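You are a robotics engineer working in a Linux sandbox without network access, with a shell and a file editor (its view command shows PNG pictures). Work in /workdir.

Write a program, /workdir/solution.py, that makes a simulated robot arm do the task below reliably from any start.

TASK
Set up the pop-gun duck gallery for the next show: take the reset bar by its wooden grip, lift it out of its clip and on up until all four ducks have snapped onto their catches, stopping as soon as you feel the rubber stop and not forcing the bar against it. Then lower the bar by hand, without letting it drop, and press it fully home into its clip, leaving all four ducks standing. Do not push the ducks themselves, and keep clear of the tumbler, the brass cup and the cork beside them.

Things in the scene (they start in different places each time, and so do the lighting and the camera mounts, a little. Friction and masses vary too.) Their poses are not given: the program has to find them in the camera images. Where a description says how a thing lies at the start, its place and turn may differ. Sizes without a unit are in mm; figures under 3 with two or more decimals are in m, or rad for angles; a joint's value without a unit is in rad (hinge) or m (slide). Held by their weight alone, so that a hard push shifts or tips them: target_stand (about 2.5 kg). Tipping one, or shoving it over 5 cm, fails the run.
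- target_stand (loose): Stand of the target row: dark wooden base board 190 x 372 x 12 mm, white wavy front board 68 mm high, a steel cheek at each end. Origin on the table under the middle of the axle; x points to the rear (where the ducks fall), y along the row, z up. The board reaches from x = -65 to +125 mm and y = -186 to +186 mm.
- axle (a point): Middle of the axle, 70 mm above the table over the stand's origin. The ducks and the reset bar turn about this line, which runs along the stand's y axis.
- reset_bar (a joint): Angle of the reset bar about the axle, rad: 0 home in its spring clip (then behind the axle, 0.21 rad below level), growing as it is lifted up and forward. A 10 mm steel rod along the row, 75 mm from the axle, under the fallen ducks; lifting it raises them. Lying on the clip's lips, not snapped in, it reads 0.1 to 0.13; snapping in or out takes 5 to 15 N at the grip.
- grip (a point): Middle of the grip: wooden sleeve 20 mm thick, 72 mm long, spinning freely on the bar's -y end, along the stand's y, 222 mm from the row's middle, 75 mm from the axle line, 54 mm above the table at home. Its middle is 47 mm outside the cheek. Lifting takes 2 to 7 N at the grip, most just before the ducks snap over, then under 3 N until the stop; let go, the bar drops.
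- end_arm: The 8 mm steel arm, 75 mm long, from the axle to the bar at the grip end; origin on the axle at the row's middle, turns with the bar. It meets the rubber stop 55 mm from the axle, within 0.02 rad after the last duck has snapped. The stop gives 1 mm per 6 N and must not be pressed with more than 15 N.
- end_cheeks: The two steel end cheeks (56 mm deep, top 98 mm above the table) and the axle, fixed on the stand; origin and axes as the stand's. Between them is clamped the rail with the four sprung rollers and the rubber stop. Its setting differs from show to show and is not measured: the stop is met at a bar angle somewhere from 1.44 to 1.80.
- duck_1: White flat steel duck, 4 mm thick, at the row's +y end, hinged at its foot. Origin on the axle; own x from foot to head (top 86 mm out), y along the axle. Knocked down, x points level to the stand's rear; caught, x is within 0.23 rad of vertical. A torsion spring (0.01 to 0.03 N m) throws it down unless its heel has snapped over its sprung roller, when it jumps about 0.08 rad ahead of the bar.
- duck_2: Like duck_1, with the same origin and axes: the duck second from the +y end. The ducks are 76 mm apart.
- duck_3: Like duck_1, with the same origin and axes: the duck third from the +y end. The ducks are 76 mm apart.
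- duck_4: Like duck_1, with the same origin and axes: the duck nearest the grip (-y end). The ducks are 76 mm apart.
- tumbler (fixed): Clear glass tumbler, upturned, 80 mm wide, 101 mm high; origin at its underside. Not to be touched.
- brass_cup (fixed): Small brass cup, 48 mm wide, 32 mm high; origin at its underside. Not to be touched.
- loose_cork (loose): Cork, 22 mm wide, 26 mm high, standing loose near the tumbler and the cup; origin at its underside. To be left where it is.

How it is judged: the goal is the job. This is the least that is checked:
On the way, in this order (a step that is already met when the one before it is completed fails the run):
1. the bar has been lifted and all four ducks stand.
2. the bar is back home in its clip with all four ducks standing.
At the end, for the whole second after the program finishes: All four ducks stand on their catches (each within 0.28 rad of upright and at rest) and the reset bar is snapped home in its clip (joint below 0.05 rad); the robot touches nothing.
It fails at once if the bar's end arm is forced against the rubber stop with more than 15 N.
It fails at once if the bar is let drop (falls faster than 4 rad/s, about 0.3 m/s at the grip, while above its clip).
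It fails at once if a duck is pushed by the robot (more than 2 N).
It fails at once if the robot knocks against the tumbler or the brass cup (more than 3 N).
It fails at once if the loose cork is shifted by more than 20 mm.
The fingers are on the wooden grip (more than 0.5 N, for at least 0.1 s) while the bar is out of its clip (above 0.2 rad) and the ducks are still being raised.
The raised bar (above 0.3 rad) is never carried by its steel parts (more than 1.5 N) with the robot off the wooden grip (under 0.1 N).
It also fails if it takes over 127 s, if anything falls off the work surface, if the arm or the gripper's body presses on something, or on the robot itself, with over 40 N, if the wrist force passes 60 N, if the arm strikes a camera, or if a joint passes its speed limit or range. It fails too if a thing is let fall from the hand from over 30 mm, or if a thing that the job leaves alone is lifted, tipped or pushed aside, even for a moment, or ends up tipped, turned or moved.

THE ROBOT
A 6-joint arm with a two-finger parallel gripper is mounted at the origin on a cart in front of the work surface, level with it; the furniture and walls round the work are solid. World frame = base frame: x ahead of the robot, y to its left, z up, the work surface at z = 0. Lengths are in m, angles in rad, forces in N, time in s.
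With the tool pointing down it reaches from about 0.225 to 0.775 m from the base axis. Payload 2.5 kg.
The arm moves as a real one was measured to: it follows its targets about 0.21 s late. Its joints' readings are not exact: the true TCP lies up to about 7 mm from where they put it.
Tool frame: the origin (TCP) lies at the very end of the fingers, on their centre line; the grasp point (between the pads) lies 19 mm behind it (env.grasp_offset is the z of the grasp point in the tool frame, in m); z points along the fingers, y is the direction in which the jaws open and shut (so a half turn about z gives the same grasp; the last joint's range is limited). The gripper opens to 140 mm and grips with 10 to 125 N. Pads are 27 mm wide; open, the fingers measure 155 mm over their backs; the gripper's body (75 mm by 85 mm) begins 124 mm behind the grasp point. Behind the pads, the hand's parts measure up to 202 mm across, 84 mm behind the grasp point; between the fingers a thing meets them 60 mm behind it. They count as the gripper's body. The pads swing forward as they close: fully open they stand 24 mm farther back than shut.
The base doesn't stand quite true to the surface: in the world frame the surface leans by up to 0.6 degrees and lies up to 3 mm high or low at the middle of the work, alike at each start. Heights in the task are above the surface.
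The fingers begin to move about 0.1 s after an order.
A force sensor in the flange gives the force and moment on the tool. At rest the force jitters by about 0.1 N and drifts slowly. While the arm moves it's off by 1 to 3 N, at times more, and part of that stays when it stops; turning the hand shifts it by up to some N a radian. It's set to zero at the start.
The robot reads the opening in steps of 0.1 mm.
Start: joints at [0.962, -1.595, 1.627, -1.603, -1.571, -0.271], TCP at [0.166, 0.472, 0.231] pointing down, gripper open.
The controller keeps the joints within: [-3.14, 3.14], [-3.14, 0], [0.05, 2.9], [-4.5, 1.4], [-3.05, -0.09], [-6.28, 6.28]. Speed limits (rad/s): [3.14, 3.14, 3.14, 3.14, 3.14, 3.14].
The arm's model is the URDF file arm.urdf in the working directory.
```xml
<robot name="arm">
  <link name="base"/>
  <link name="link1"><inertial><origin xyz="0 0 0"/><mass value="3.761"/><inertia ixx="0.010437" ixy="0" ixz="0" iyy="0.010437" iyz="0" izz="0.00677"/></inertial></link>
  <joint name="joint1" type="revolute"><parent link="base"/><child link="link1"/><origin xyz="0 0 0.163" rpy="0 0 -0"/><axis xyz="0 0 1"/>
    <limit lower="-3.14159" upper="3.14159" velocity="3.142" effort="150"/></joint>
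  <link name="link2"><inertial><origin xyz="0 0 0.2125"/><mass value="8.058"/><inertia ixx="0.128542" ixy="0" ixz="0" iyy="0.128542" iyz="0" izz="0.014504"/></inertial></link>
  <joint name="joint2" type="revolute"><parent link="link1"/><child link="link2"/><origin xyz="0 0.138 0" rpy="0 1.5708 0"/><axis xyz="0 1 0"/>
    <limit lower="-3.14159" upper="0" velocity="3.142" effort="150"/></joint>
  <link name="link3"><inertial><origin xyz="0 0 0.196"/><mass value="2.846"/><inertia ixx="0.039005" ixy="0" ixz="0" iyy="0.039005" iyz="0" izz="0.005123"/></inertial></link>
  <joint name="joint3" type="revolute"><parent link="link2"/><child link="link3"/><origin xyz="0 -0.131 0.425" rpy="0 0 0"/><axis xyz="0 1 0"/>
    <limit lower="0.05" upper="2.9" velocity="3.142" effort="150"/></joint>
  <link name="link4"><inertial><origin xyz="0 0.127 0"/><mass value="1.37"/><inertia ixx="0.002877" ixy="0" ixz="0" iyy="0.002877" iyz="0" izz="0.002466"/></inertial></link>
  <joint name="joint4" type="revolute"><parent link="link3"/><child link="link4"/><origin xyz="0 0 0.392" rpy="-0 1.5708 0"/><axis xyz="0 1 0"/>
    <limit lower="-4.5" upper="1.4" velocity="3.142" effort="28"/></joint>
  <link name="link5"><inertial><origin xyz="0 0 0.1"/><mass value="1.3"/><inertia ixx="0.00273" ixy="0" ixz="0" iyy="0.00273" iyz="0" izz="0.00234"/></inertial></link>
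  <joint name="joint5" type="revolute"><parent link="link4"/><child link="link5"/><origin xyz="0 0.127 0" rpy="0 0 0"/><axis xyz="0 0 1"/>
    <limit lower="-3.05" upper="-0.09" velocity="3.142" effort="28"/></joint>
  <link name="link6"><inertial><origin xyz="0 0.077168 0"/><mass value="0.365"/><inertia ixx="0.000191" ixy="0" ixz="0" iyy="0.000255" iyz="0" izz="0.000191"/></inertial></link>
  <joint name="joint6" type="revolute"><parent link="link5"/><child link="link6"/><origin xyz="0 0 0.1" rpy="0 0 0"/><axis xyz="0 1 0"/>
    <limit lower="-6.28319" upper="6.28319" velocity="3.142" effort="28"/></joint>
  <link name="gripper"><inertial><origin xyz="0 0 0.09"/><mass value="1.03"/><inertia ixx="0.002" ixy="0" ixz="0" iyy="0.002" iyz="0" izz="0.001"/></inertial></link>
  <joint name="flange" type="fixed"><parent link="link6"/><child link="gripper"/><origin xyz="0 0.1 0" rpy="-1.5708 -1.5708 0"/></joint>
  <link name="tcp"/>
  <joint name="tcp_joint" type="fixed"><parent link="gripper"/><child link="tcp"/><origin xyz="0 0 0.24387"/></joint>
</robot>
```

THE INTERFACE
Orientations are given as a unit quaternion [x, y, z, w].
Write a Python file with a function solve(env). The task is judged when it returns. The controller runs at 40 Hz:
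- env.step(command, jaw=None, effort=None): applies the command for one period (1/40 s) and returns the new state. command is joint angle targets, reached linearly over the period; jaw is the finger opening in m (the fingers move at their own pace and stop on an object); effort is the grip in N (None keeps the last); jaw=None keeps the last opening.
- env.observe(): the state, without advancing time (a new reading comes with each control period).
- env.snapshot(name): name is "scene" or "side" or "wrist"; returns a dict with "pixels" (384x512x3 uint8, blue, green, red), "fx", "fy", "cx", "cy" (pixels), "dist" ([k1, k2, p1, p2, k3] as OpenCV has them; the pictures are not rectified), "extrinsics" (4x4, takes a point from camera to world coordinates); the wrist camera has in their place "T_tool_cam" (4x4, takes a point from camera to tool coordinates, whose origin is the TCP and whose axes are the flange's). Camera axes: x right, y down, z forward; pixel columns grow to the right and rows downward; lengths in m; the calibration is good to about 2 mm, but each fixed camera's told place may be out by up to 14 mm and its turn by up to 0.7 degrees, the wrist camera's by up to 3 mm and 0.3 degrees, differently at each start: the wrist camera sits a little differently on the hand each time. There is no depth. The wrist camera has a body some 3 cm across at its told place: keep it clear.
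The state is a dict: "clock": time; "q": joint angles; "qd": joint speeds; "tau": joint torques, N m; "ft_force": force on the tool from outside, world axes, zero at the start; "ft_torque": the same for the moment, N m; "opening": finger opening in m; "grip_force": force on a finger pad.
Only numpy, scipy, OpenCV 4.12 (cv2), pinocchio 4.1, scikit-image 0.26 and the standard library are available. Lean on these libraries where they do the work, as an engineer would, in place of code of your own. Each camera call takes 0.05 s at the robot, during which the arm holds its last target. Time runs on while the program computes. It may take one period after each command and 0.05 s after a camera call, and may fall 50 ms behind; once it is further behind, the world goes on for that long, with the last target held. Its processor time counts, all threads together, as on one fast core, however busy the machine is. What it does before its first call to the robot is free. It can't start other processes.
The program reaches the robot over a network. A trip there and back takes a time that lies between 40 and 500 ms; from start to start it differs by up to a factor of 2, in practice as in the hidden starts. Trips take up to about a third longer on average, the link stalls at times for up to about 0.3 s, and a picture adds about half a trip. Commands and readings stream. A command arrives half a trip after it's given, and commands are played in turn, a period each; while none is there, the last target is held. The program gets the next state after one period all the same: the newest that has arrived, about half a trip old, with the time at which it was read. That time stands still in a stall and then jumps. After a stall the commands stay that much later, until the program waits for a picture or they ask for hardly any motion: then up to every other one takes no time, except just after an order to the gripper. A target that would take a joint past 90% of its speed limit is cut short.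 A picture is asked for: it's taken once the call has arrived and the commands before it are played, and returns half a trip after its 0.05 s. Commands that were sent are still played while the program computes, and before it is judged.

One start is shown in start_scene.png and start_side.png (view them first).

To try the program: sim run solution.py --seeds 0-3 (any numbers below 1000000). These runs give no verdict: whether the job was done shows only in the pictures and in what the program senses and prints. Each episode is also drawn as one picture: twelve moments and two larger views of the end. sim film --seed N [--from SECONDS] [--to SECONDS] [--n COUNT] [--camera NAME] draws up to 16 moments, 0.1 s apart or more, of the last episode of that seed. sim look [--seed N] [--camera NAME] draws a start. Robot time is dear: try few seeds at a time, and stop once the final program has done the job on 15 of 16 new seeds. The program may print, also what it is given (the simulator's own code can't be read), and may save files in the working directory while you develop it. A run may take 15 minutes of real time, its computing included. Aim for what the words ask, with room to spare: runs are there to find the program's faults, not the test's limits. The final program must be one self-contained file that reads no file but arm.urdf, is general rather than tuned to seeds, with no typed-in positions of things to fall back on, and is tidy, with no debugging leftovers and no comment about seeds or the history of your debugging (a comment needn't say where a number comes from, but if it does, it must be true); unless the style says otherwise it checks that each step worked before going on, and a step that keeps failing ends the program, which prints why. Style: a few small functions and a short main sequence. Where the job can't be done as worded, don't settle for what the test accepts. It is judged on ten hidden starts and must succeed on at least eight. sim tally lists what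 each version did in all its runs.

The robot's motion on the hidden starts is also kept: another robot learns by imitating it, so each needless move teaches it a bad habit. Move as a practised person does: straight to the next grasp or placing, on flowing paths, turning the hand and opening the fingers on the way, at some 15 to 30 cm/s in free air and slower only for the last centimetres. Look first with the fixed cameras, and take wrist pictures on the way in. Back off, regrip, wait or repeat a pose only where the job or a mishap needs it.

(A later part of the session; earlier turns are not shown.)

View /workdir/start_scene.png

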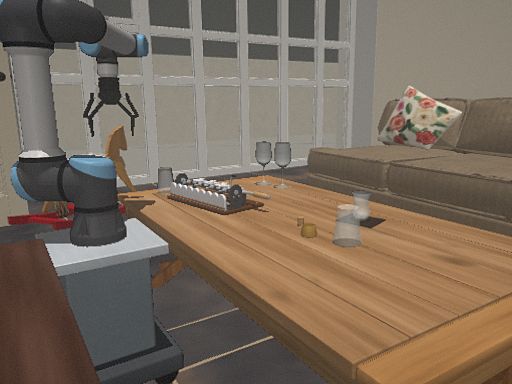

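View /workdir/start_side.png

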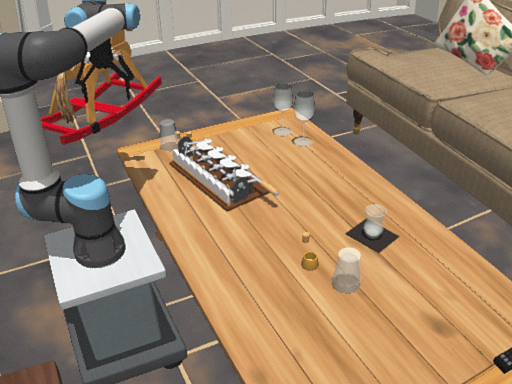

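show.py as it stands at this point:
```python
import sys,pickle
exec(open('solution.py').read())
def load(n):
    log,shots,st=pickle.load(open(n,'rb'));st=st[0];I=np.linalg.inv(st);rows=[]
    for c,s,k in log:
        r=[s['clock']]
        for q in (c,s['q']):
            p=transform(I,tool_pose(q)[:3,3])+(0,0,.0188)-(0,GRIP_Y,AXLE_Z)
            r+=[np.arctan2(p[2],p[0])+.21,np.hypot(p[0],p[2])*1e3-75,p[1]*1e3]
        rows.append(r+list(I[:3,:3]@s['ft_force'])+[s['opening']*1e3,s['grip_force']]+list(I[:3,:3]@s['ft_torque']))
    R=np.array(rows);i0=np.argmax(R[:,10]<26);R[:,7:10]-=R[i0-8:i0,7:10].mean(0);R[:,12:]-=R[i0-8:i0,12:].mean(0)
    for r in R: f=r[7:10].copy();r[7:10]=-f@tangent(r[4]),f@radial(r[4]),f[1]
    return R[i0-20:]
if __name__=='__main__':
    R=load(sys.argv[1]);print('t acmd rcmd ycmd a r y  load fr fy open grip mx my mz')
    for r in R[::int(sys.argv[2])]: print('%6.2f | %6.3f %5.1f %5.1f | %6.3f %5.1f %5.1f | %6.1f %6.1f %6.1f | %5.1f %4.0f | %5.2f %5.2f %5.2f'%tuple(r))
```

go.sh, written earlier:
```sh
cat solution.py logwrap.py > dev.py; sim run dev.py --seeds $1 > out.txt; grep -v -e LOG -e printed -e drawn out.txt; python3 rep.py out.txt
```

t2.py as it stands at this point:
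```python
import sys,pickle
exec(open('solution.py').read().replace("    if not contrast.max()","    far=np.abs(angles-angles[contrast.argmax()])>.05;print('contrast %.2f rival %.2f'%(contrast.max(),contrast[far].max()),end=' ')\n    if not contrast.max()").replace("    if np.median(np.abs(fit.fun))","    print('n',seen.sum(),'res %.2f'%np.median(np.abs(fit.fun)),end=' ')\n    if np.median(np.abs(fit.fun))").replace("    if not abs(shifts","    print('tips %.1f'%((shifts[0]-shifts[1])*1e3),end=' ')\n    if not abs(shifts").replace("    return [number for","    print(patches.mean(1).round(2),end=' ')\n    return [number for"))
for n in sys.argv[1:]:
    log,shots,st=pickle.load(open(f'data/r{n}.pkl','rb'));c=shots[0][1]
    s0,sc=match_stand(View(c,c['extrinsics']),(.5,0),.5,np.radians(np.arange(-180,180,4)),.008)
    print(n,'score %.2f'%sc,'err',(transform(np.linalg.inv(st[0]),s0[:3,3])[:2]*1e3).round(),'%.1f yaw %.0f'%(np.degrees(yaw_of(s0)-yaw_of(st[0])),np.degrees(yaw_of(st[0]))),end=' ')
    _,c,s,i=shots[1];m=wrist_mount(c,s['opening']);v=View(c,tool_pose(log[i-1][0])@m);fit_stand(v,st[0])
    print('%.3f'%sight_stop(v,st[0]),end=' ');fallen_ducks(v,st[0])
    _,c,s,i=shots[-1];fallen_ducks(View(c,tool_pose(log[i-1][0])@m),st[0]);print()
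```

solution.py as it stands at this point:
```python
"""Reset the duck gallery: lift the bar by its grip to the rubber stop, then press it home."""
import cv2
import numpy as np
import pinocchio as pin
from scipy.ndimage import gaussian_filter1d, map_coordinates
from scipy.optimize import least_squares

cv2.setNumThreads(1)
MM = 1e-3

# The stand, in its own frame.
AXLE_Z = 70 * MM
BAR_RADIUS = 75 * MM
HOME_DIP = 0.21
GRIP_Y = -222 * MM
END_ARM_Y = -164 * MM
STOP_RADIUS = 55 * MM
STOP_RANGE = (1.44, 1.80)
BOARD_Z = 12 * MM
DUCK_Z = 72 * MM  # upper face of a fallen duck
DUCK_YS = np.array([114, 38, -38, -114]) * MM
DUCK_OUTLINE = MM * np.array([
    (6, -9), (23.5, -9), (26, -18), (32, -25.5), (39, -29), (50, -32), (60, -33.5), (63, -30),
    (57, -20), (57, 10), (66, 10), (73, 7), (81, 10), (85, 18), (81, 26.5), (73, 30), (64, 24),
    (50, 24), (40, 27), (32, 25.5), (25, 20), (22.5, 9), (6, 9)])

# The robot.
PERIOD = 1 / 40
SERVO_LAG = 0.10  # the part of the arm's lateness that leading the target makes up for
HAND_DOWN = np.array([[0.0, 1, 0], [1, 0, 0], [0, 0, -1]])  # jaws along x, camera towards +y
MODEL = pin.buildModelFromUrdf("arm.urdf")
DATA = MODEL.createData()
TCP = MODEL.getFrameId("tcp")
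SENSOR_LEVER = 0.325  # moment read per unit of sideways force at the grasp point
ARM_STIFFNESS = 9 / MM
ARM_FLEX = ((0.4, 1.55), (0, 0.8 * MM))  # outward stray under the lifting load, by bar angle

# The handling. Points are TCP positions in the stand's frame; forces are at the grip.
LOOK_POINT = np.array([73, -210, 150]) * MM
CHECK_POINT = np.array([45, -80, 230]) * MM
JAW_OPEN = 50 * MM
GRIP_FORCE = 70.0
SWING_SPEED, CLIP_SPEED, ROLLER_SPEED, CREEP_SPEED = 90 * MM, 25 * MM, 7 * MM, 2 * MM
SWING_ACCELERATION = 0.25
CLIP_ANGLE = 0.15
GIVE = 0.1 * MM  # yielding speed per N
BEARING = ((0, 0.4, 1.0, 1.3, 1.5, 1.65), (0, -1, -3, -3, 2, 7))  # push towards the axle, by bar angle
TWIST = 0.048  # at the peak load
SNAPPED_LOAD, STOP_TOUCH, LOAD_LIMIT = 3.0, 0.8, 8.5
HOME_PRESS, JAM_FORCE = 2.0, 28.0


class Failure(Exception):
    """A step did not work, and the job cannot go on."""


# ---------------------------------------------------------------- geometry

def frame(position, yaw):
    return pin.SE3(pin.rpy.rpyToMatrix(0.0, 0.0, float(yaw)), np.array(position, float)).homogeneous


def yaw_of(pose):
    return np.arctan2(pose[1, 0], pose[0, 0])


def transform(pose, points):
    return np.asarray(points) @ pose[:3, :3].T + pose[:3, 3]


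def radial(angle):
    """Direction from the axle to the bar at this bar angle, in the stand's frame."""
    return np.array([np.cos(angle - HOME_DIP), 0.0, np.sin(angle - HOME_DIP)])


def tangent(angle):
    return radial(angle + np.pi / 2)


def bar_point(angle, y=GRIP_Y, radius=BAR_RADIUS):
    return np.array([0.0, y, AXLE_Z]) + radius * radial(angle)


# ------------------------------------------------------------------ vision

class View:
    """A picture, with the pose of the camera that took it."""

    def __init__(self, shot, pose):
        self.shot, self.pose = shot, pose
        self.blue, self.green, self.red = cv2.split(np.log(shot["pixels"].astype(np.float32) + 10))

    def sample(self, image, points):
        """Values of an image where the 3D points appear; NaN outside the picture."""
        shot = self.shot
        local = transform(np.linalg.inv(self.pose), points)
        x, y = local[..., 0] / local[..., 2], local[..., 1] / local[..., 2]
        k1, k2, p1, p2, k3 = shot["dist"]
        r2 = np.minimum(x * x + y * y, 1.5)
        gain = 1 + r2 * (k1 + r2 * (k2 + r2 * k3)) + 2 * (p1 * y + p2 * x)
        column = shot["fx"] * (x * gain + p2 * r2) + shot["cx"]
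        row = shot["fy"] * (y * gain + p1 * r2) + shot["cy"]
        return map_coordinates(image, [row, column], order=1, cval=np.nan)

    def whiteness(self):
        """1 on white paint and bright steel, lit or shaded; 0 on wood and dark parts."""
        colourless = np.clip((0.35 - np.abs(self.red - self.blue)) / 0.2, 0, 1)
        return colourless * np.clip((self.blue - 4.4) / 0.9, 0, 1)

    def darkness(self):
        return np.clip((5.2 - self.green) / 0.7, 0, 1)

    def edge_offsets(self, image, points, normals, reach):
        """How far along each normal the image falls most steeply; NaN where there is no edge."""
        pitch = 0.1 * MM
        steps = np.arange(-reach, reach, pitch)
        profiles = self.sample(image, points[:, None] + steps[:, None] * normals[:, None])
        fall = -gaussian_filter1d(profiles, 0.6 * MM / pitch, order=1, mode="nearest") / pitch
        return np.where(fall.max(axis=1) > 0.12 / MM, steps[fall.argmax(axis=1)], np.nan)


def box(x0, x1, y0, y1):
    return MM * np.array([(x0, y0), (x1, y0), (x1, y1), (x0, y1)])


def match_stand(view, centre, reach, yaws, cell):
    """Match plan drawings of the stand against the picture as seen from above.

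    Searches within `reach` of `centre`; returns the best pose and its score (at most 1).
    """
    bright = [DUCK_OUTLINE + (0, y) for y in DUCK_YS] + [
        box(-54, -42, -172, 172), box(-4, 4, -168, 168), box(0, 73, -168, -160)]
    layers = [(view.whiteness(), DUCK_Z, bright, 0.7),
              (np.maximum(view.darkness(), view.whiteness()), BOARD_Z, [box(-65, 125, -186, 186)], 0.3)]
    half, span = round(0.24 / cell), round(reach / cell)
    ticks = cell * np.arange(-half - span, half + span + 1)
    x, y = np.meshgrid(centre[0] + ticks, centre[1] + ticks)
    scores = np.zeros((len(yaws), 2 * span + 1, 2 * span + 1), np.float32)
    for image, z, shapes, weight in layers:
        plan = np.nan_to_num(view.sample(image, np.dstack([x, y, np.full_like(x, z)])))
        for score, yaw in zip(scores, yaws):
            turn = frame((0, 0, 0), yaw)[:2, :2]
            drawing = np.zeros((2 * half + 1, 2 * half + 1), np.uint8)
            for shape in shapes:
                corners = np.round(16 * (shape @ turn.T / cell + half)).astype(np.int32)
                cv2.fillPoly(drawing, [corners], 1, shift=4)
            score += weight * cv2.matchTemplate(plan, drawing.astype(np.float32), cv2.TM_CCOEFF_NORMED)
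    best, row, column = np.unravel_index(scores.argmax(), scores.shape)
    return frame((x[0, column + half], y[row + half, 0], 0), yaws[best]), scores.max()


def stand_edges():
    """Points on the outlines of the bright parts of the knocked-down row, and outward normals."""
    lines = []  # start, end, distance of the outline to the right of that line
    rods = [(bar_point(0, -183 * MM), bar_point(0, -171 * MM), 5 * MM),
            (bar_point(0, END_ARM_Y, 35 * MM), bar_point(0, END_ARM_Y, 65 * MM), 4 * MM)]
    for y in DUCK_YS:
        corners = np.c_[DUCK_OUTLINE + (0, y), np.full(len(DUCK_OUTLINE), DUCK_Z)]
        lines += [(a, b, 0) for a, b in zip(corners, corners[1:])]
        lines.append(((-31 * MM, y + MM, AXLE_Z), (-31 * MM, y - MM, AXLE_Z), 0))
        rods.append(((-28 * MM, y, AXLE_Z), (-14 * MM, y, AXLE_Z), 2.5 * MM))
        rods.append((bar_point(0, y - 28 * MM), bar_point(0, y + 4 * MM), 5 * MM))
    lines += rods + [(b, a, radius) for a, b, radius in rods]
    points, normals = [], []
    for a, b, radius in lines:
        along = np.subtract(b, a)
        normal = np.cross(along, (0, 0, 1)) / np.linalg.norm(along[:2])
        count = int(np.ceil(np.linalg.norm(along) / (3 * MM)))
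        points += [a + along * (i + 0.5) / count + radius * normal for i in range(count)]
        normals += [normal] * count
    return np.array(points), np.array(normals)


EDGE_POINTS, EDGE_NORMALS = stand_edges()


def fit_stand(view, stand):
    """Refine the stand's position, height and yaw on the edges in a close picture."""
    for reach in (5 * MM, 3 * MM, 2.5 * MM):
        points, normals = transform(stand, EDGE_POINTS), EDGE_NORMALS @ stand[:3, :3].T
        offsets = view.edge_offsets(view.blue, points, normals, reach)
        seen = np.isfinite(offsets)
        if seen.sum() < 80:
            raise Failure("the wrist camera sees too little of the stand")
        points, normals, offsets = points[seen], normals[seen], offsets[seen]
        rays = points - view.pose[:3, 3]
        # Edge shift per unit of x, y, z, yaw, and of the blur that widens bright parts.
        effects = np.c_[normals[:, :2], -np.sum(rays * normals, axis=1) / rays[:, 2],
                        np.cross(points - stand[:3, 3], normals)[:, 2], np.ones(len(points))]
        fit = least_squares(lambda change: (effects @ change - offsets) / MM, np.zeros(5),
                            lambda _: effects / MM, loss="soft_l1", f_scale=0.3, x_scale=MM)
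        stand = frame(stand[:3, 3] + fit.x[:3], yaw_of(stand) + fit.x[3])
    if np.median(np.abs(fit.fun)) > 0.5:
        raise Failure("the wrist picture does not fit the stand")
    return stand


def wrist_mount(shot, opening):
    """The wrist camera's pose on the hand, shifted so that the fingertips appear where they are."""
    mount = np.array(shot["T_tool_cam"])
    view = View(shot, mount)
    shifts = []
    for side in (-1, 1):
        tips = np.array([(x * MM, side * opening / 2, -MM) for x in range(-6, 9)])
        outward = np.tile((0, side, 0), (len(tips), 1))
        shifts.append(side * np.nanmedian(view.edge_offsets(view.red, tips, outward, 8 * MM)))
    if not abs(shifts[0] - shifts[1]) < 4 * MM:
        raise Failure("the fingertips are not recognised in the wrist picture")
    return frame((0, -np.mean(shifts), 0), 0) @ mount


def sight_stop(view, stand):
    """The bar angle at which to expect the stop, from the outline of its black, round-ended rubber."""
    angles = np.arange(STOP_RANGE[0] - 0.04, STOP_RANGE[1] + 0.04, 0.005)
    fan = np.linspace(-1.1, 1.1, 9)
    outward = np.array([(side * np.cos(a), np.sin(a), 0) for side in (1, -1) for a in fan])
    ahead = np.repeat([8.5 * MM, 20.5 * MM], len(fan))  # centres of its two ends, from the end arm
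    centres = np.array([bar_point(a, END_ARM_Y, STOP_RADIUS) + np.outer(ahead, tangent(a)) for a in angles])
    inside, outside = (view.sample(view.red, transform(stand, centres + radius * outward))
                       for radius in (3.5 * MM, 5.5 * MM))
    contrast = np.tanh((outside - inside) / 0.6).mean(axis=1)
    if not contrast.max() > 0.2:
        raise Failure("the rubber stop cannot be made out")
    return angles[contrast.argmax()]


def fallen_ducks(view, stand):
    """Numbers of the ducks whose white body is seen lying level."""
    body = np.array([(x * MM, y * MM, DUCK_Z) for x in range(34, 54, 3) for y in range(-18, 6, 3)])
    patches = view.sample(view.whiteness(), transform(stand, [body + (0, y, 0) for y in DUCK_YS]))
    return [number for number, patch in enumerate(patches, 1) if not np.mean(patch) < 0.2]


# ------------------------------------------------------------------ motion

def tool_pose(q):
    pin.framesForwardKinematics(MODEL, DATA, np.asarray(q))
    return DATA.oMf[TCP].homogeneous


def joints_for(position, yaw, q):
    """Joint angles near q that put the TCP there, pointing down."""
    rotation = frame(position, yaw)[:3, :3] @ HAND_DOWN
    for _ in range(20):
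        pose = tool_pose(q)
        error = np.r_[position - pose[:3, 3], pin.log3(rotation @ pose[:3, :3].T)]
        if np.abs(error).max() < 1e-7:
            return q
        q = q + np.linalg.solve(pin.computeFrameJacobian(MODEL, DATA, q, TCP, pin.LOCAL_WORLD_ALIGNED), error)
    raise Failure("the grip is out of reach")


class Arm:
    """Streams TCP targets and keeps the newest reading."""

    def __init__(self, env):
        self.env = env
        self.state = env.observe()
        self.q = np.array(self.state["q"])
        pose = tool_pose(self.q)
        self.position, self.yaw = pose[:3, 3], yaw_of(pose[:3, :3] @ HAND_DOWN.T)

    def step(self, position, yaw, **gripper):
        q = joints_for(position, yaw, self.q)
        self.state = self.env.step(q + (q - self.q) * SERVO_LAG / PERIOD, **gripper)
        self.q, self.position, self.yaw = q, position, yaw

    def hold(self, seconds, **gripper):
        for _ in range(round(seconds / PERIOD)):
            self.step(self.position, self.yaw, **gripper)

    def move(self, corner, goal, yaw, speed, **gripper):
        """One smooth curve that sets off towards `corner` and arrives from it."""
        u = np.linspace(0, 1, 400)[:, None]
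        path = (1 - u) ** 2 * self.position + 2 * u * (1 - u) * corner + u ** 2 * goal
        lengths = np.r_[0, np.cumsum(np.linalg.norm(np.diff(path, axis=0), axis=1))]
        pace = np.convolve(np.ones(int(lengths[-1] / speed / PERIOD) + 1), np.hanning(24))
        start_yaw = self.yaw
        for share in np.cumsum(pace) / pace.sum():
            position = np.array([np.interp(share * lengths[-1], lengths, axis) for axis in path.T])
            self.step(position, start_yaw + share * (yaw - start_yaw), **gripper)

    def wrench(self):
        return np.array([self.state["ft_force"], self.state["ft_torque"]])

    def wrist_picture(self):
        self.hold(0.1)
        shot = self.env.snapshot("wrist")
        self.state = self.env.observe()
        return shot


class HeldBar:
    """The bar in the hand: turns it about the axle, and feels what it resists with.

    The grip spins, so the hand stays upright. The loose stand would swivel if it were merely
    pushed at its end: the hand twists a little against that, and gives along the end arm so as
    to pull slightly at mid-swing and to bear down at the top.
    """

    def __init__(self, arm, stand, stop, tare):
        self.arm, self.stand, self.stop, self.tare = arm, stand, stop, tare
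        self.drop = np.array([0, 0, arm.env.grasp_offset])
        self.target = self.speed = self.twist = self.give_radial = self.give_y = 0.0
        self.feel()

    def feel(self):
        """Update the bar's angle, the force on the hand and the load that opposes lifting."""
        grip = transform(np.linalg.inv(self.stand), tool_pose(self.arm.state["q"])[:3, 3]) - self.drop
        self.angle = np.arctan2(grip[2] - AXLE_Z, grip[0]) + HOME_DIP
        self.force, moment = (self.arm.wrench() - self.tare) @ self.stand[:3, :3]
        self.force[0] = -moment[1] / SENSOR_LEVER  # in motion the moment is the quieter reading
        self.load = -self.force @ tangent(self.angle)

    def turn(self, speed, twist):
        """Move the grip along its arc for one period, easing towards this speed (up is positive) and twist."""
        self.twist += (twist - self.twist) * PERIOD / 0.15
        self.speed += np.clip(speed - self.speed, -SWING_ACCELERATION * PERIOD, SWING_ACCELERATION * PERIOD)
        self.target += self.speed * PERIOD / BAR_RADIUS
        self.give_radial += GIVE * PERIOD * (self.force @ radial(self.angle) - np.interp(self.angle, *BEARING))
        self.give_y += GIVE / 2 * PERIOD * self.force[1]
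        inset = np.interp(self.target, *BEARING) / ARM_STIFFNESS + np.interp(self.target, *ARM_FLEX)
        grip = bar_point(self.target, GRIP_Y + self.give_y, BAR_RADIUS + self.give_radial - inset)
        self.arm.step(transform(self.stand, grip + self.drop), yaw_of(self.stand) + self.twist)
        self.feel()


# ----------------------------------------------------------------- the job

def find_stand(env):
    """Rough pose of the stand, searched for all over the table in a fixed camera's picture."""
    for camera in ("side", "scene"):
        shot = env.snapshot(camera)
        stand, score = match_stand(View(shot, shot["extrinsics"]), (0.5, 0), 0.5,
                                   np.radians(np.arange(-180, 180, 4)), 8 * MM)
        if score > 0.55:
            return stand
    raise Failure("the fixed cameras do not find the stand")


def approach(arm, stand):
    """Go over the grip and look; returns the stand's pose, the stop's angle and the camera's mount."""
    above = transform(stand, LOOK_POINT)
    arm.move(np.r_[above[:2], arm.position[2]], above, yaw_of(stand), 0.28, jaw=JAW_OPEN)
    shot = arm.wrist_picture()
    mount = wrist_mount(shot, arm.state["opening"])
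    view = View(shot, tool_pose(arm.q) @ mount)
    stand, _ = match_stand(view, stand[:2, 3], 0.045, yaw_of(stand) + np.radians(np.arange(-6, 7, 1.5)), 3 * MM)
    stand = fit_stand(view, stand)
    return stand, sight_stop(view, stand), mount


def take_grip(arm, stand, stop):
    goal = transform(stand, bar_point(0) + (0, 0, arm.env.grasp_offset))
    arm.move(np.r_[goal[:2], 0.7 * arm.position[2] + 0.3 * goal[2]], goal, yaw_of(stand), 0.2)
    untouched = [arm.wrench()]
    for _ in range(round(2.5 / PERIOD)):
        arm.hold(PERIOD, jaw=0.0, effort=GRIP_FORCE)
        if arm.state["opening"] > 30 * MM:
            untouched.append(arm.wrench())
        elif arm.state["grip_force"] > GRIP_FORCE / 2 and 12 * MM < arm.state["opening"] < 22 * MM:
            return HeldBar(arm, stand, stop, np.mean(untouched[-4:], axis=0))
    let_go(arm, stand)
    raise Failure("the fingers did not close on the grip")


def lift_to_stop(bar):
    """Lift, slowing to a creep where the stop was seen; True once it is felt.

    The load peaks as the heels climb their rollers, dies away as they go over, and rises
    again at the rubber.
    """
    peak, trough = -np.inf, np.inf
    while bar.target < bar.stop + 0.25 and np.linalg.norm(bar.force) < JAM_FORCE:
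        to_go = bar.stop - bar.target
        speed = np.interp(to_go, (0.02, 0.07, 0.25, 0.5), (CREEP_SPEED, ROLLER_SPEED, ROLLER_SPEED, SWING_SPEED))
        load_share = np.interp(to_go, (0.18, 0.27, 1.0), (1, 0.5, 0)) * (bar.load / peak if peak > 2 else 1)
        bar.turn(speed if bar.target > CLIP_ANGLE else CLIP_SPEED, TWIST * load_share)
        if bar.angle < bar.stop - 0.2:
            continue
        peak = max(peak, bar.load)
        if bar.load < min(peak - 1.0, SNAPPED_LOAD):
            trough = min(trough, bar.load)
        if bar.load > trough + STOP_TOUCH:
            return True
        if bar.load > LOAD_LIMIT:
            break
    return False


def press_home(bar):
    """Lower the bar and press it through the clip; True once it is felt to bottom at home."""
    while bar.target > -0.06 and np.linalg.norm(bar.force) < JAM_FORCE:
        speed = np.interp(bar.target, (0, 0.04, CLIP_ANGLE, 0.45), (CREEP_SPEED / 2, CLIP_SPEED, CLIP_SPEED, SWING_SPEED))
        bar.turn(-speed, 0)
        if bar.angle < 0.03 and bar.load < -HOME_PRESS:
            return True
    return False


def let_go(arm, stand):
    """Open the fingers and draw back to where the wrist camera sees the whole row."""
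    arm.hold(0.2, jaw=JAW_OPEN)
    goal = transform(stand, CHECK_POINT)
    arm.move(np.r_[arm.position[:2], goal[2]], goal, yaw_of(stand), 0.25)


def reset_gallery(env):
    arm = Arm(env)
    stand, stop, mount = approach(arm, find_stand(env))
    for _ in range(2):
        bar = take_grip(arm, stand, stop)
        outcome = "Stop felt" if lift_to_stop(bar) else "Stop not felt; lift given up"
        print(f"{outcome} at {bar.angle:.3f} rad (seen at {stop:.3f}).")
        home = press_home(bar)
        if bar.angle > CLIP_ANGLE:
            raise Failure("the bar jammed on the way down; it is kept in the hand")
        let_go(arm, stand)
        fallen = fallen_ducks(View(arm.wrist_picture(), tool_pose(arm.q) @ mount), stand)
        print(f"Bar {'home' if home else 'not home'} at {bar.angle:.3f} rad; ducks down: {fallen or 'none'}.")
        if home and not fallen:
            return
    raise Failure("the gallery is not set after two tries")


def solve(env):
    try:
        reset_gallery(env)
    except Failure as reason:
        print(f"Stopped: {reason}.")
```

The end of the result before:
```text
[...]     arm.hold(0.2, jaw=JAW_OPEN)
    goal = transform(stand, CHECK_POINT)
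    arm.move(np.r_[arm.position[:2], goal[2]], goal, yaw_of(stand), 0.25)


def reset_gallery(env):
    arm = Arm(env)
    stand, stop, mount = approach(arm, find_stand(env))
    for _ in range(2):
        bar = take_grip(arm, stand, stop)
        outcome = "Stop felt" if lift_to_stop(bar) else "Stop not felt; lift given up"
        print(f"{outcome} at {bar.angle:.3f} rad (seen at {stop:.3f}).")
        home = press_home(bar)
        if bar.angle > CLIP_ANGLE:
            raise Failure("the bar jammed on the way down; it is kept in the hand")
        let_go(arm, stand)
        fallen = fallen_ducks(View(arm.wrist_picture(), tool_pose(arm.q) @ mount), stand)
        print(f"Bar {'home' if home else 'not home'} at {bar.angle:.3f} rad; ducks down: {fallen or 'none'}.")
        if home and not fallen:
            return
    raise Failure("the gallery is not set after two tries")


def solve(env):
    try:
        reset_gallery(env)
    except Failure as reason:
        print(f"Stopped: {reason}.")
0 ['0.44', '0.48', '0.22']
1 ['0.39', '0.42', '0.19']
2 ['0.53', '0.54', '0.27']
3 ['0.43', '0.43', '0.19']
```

```bash
cd /workdir; python3 - <<'E'
s=open('solution.py').read()
def between(a,b,new):
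    global s
    i=s.index(a);j=s.index(b,i);s=s[:i]+new+s[j:]
def rep(a,b):
    global s
    assert a in s,a
    s=s.replace(a,b)
between('BEARING =','SNAPPED_LOAD','''TWIST = 0.048  # of the hand when fully braced
PULL = ((1.70, 1.80), (6.0, -6.0))  # away from the axle when fully braced, by the stop's angle
''')
rep('DUCK_YS = np.array([114, 38, -38, -114]) * MM','DUCK_PITCH = 76 * MM\nDUCK_YS = DUCK_PITCH * np.array([1.5, 0.5, -0.5, -1.5])')
rep('np.abs(fit.fun)) > 0.5','np.abs(fit.fun)) > 0.8')
rep('"""The bar angle at which to expect the stop, from the outline of its black, round-ended rubber."""','"""Find the stop\'s black, round-ended rubber; returns its contrast and the bar angle that meets it."""')
between('    contrast = np.tanh','\n\ndef fallen_ducks','''    contrast = np.nan_to_num(np.tanh((outside - inside) / 0.6)).mean(axis=1)
    return contrast.max(), angles[contrast.argmax()]


def survey(view, rough):
    """The stand's exact pose and the stop's angle, from a wrist picture taken over the grip."""
    yaws = yaw_of(rough) + np.radians(np.arange(-6, 7, 1.5))
    stand = fit_stand(view, match_stand(view, rough[:2, 3], 45 * MM, yaws, 3 * MM)[0])
    # The ducks look alike, so the match may be one duck out: the stop marks the row's end.
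    shifted = [stand @ frame((0, ducks * DUCK_PITCH, 0), 0) for ducks in (-1, 0, 1)]
    stand = fit_stand(view, max(shifted, key=lambda pose: sight_stop(view, pose)))
    contrast, stop = sight_stop(view, stand)
    if contrast < 0.3:
        raise Failure("the rubber stop cannot be made out")
    return stand, stop
''')
between('    view = View(shot, tool_pose(arm.q) @ mount)','\n\ndef take_grip','''    return *survey(View(shot, tool_pose(arm.q) @ mount), stand), mount
''')
between('    The grip spins, so','    def __init__(self, arm, stand, stop','''    The grip spins, so the hand stays upright, and it yields a little to stay on the true arc.
    The ducks' peak load is enough to drag the loose stand, so the hand can brace it: a slight
    twist keeps it from swivelling, and a force along the end arm trades sideways push for lift.
    """

''')
rep('self.speed = self.twist =','self.speed = self.brace =')
between('    def turn(self','\n\n# ------','''    def turn(self, speed, brace=0.0):
        """Move along the arc for one period, easing to this speed (up is positive) and brace (0 to 1)."""
        self.speed += np.clip(speed - self.speed, -SWING_ACCELERATION * PERIOD, SWING_ACCELERATION * PERIOD)
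        self.target += self.speed * PERIOD / BAR_RADIUS
        self.brace += (brace - self.brace) * PERIOD / 0.15
        pull = self.brace * np.interp(self.stop, *PULL)
        # Fully braced, the hand keeps its height, which holds the bar up even if the stand slips.
        give = GIVE * PERIOD * np.interp(self.brace, (0.5, 0.7), (1, 0))
        self.give_radial += give * (self.force @ radial(self.angle) + pull)
        self.give_y += give / 2 * self.force[1]
        radius = BAR_RADIUS + self.give_radial + pull / ARM_STIFFNESS - np.interp(self.target, *ARM_FLEX)
        grip = bar_point(self.target, GRIP_Y + self.give_y, radius)
        self.arm.step(transform(self.stand, grip + self.drop), yaw_of(self.stand) + self.brace * TWIST)
        self.feel()
''')
rep('bar.stop + 0.25 and','bar.stop + 0.2 and')
rep('load_share = np.interp','brace = np.interp');rep('TWIST * load_share','np.clip(brace, 0, 1)')
between('        speed = np.interp(bar.target, (0, 0.04','        if bar.angle < 0.03','''        bar.turn(-np.interp(bar.target, (0, 0.04, CLIP_ANGLE, 0.45),
                            (CREEP_SPEED / 2, CLIP_SPEED, CLIP_SPEED, SWING_SPEED)))
''')
between('    for _ in range(2):\n        bar','\n\ndef solve','''    bar = take_grip(arm, stand, stop)
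    felt = lift_to_stop(bar)
    print(f"Lifted to {bar.angle:.3f} rad; the stop, seen at {stop:.3f}, was {'' if felt else 'not '}felt.")
    home = press_home(bar)
    if bar.angle > CLIP_ANGLE:
        raise Failure("the bar jammed on the way down; it is kept in the hand")
    let_go(arm, stand)
    if not home:
        raise Failure("the bar was not felt to bottom in its clip")
    fallen = fallen_ducks(View(arm.wrist_picture(), tool_pose(arm.q) @ mount), stand)
    if fallen:
        raise Failure(f"ducks {fallen} did not catch")
    print(f"The bar is home at {bar.angle:.3f} rad and all four ducks stand.")
''')
open('solution.py','w').write(s)
E
cat > t2.py <<'E'
from show import *
for n in sys.argv[1:]:
    log,shots,st=pickle.load(open(f'data/r{n}.pkl','rb'));c=shots[0][1];st=st[-1]
    s0,sc=match_stand(View(c,c['extrinsics']),(.5,0),.5,np.radians(np.arange(-180,180,4)),.008)
    _,c,s,i=shots[1];v=View(c,tool_pose(log[i-1][0])@wrist_mount(c,s['opening']))
    print(n,'score %.2f'%sc,'err',(transform(np.linalg.inv(st),s0[:3,3])[:2]*1e3).round(),'%.1f yaw %.0f'%(np.degrees(yaw_of(s0)-yaw_of(st)),np.degrees(yaw_of(st))),
      'contrast',['%.2f'%sight_stop(v,st@frame((0,d,0),0))[0] for d in (-.076,0,.076)],'from bad guess',['%.1f'%(1e3*np.linalg.norm((survey(v,st@frame((.02,d,0),0))[0]-st)[:3,3])) for d in (-.06,.04)],fallen_ducks(v,st))
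E
sed -i 's/st=st\[0\];I=/st=st[-1];I=/' show.py; sed -i 's/st\[0\]/st[-1]/g' rep.py; python3 t2.py 0 1 2 3; bash go.sh 2-6
```

View /workdir/pics/m.png

```text
0 score 0.71 err [-14.  -8.] 0.4 yaw 4 contrast ['-0.00', '0.74', '0.27'] from bad guess ['0.0', '0.0'] [1, 2, 3, 4]
1 score 0.66 err [-21. -23.] 1.1 yaw 35 contrast ['0.03', '0.70', '0.18'] from bad guess ['0.0', '0.0'] [1, 2, 3, 4]
2 score 0.72 err [17. 26.] 1.7 yaw 6 contrast ['0.29', '0.79', '0.29'] from bad guess ['0.0', '0.0'] [1, 2, 3, 4]
3 score 0.71 err [  3. -21.] -0.8 yaw -11 contrast ['0.17', '0.80', '0.27'] from bad guess ['0.0', '0.0'] [1, 2, 3, 4]
seed 2: ran (18.36 s, 0.13 s of it while the program computed)
  peaks (forces smoothed over 0.04 s; joint_speed as a share of its limit): {'wrist_N': 9.75, 'joint_speed': 0.28}
    Lifted to 1.676 rad; the stop, seen at 1.680, was felt.
    The bar is home at 0.001 rad and all four ducks stand.
seed 3: ran (17.81 s, 0.14 s of it while the program computed)
  peaks (forces smoothed over 0.04 s; joint_speed as a share of its limit): {'wrist_N': 8.43, 'joint_speed': 0.23}
    Lifted to 1.508 rad; the stop, seen at 1.525, was felt.
    The bar is home at 0.003 rad and all four ducks stand.
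seed 4: ran (17.99 s, 0.17 s of it while the program computed)
  peaks (forces smoothed over 0.04 s; joint_speed as a share of its limit): {'wrist_N': 8.21, 'joint_speed': 0.26}
    Lifted to 1.687 rad; the stop, seen at 1.690, was felt.
    The bar is home at 0.001 rad and all four ducks stand.
seed 5: ran (17.07 s, 0.15 s of it while the program computed)
  peaks (forces smoothed over 0.04 s; joint_speed as a share of its limit): {'wrist_N': 8.52, 'joint_speed': 0.25}
    Lifted to 1.501 rad; the stop, seen at 1.515, was felt.
    The bar is home at 0.002 rad and all four ducks stand.
seed 6: ran (19.87 s, 0.14 s of it while the program computed)
  peaks (forces smoothed over 0.04 s; joint_speed as a share of its limit): {'wrist_N': 7.49, 'joint_speed': 0.21}
    Lifted to 1.808 rad; the stop, seen at 1.790, was felt.
    The bar is home at 0.003 rad and all four ducks stand.
5 run
2: T 16.4 snap 0.37 out 7.9 hump 6.0 stopN 2.5 in -0.2 home -6.7 fr -13.8 3.4 fzup 10.9 edge0 0.4 edge1 0.7 -0.3 z 2.3 mount -2.2
3: T 15.9 snap 0.32 out 7.2 hump 6.3 stopN 2.5 in -2.3 home -5.5 fr -7.3 2.6 fzup 8.5 edge0 0.0 edge1 0.8 -0.5 z 5.8 mount -1.5
4: T 16.2 snap 0.25 out 9.2 hump 5.8 stopN 2.3 in -2.1 home -4.2 fr -7.3 3.3 fzup 9.7 edge0 0.2 edge1 1.6 0.9 z 2.0 mount -1.5
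5: T 15.3 snap 0.24 out 7.8 hump 6.0 stopN 2.1 in -2.4 home -3.9 fr -6.4 2.7 fzup 8.3 edge0 0.2 edge1 0.7 0.3 z 4.4 mount -2.2
6: T 17.8 snap 0.35 out 8.0 hump 5.4 stopN 2.5 in -2.8 home -6.0 fr -6.7 4.9 fzup 8.3 edge0 0.2 edge1 0.4 0.2 z 7.1 mount -2.6
```

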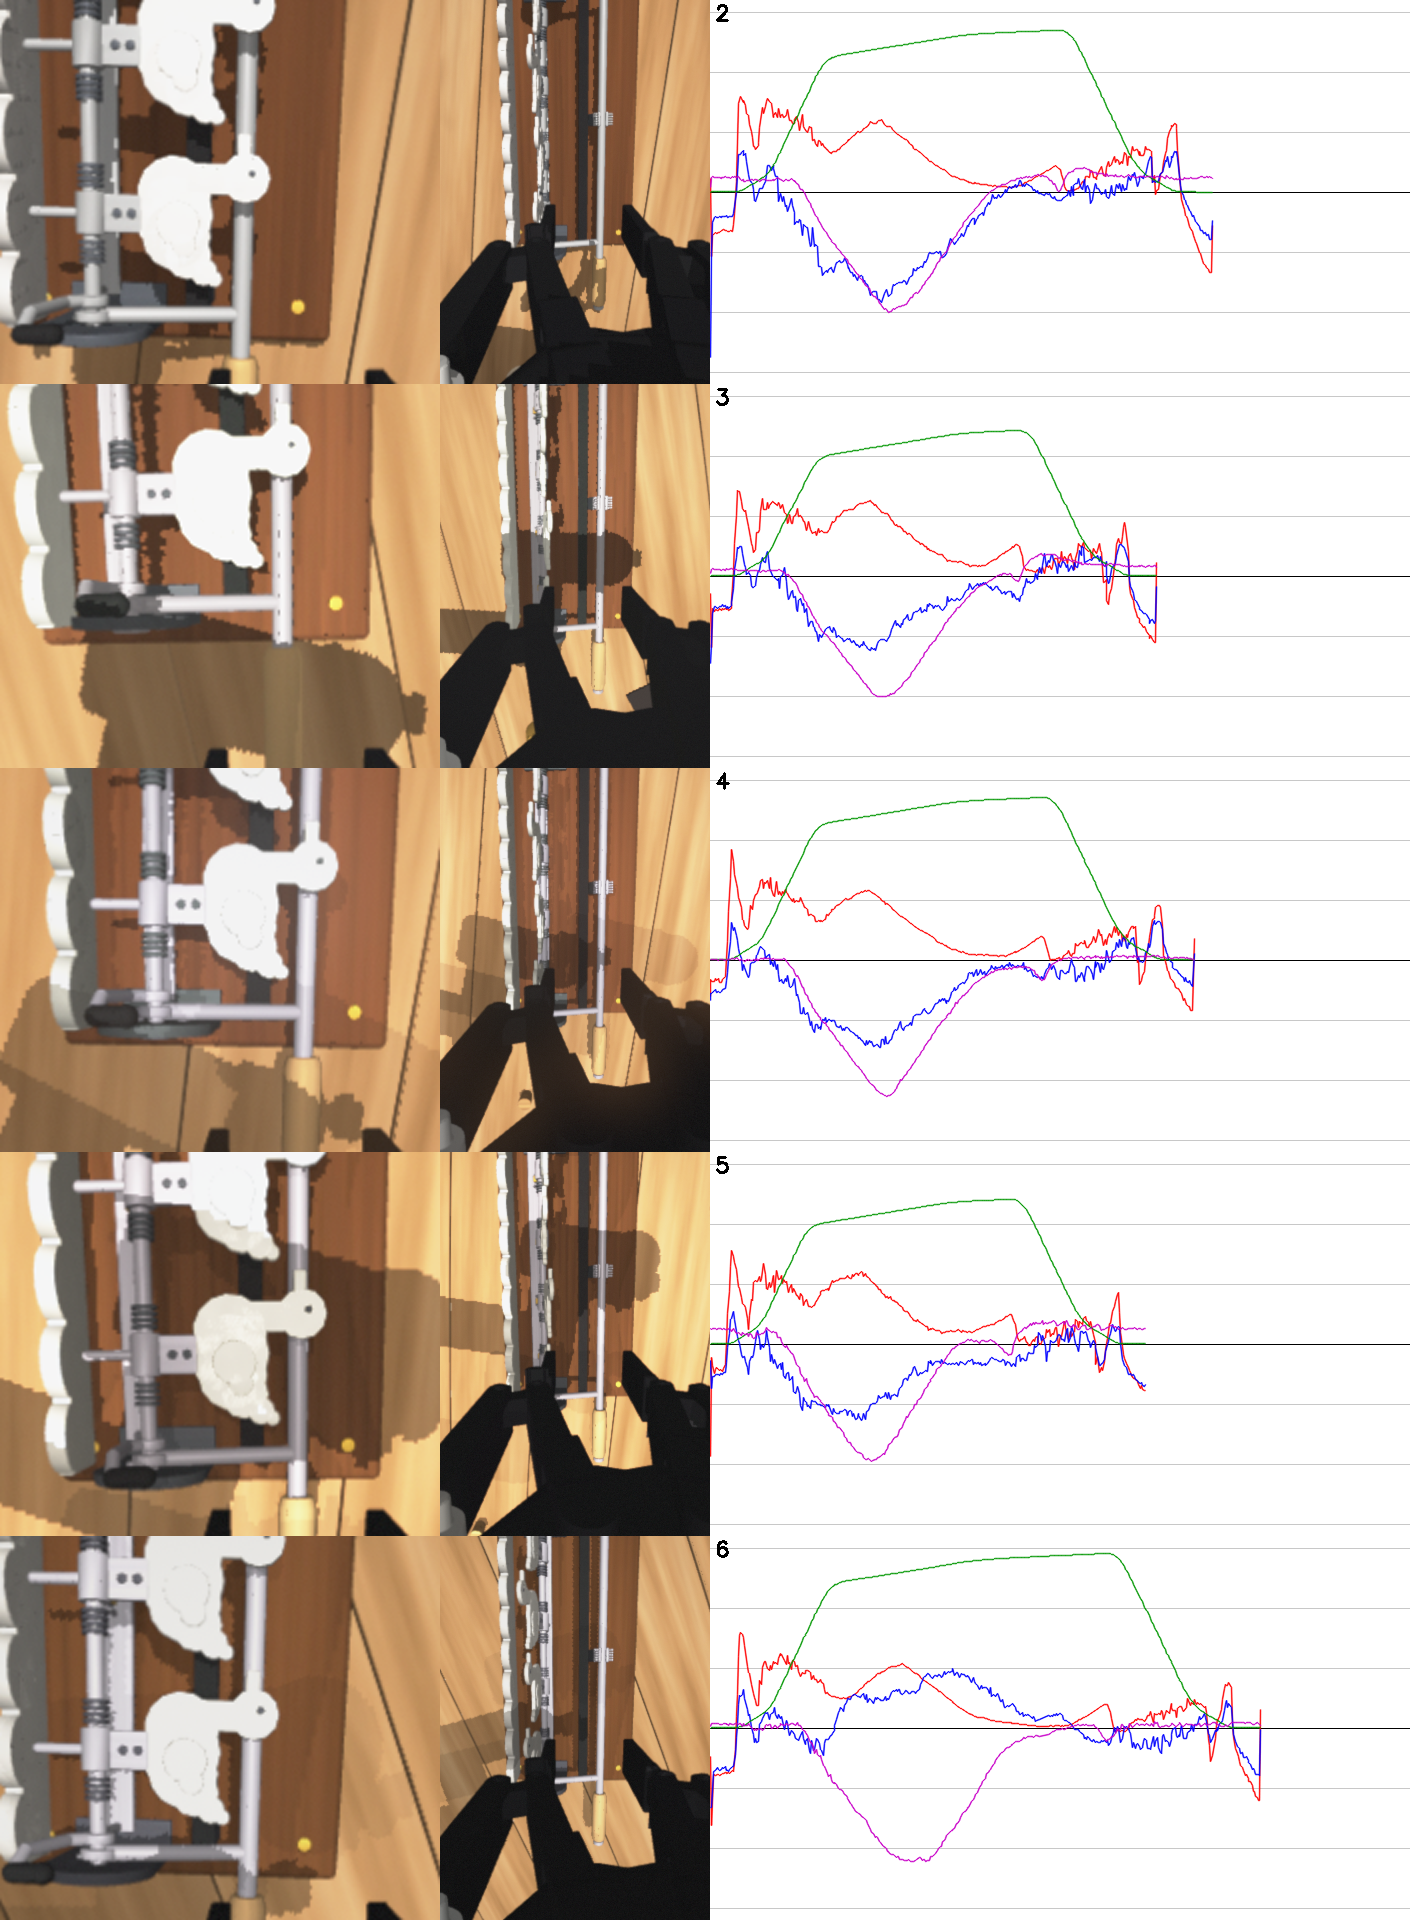

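```bash
cd /workdir; python3 t2.py 4 5 6; python3 - <<'E'
from show import *
for i in range(8):
    d=pickle.load(open(f'data/s{i}.pkl','rb'));r=[match_stand(View(d[n],d[n]['extrinsics']),(.5,0),.5,np.radians(np.arange(-180,180,4)),.008) for n in ('side','scene')]
    print(i,'%.2f %.2f'%(r[0][1],r[1][1]),((r[0][0]-r[1][0])[:2,3]*1e3).round())
for n in range(2,7):
    R=load(f'data/r{n}.pkl');g=R[R[:,11]>5];g=g[:g[:,4].argmax()];g=g[g[:,4]>g[-1,4]-.2]
    th=g[:,4]-.21;fz=-g[:,7]*np.cos(th)+g[:,8]*np.sin(th);L=-g[:,13]/.325*np.sin(th)-fz*np.cos(th)
    L=L[(L<3)&(g[:,4]<g[-1,4]-.022)];print(n,'largest false rise %.2f'%(L-np.minimum.accumulate(L)).max())
E
```

```text
4 score 0.75 err [-12. -10.] 0.8 yaw 7 contrast ['0.13', '0.65', '0.34'] from bad guess ['0.0', '0.0'] [1, 2, 3, 4]
5 score 0.70 err [-5. 21.] -0.5 yaw 4 contrast ['0.22', '0.67', '0.29'] from bad guess ['0.0', '0.0'] [1, 2, 3, 4]
6 score 0.70 err [13. 26.] 1.9 yaw -22 contrast ['0.33', '0.70', '0.27'] from bad guess ['0.0', '0.0'] [1, 2, 3, 4]
0 0.71 0.41 [-40. -72.]
1 0.66 0.38 [424. 512.]
2 0.72 0.39 [-264.  608.]
3 0.71 0.59 [32.  0.]
4 0.75 0.45 [ 16. -16.]
5 0.70 0.45 [32. 48.]
6 0.70 0.59 [  0. -40.]
7 0.75 0.54 [-8.  8.]
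2 largest false rise 0.06
3 largest false rise 0.14
4 largest false rise 0.10
5 largest false rise 0.27
6 largest false rise 0.06
```

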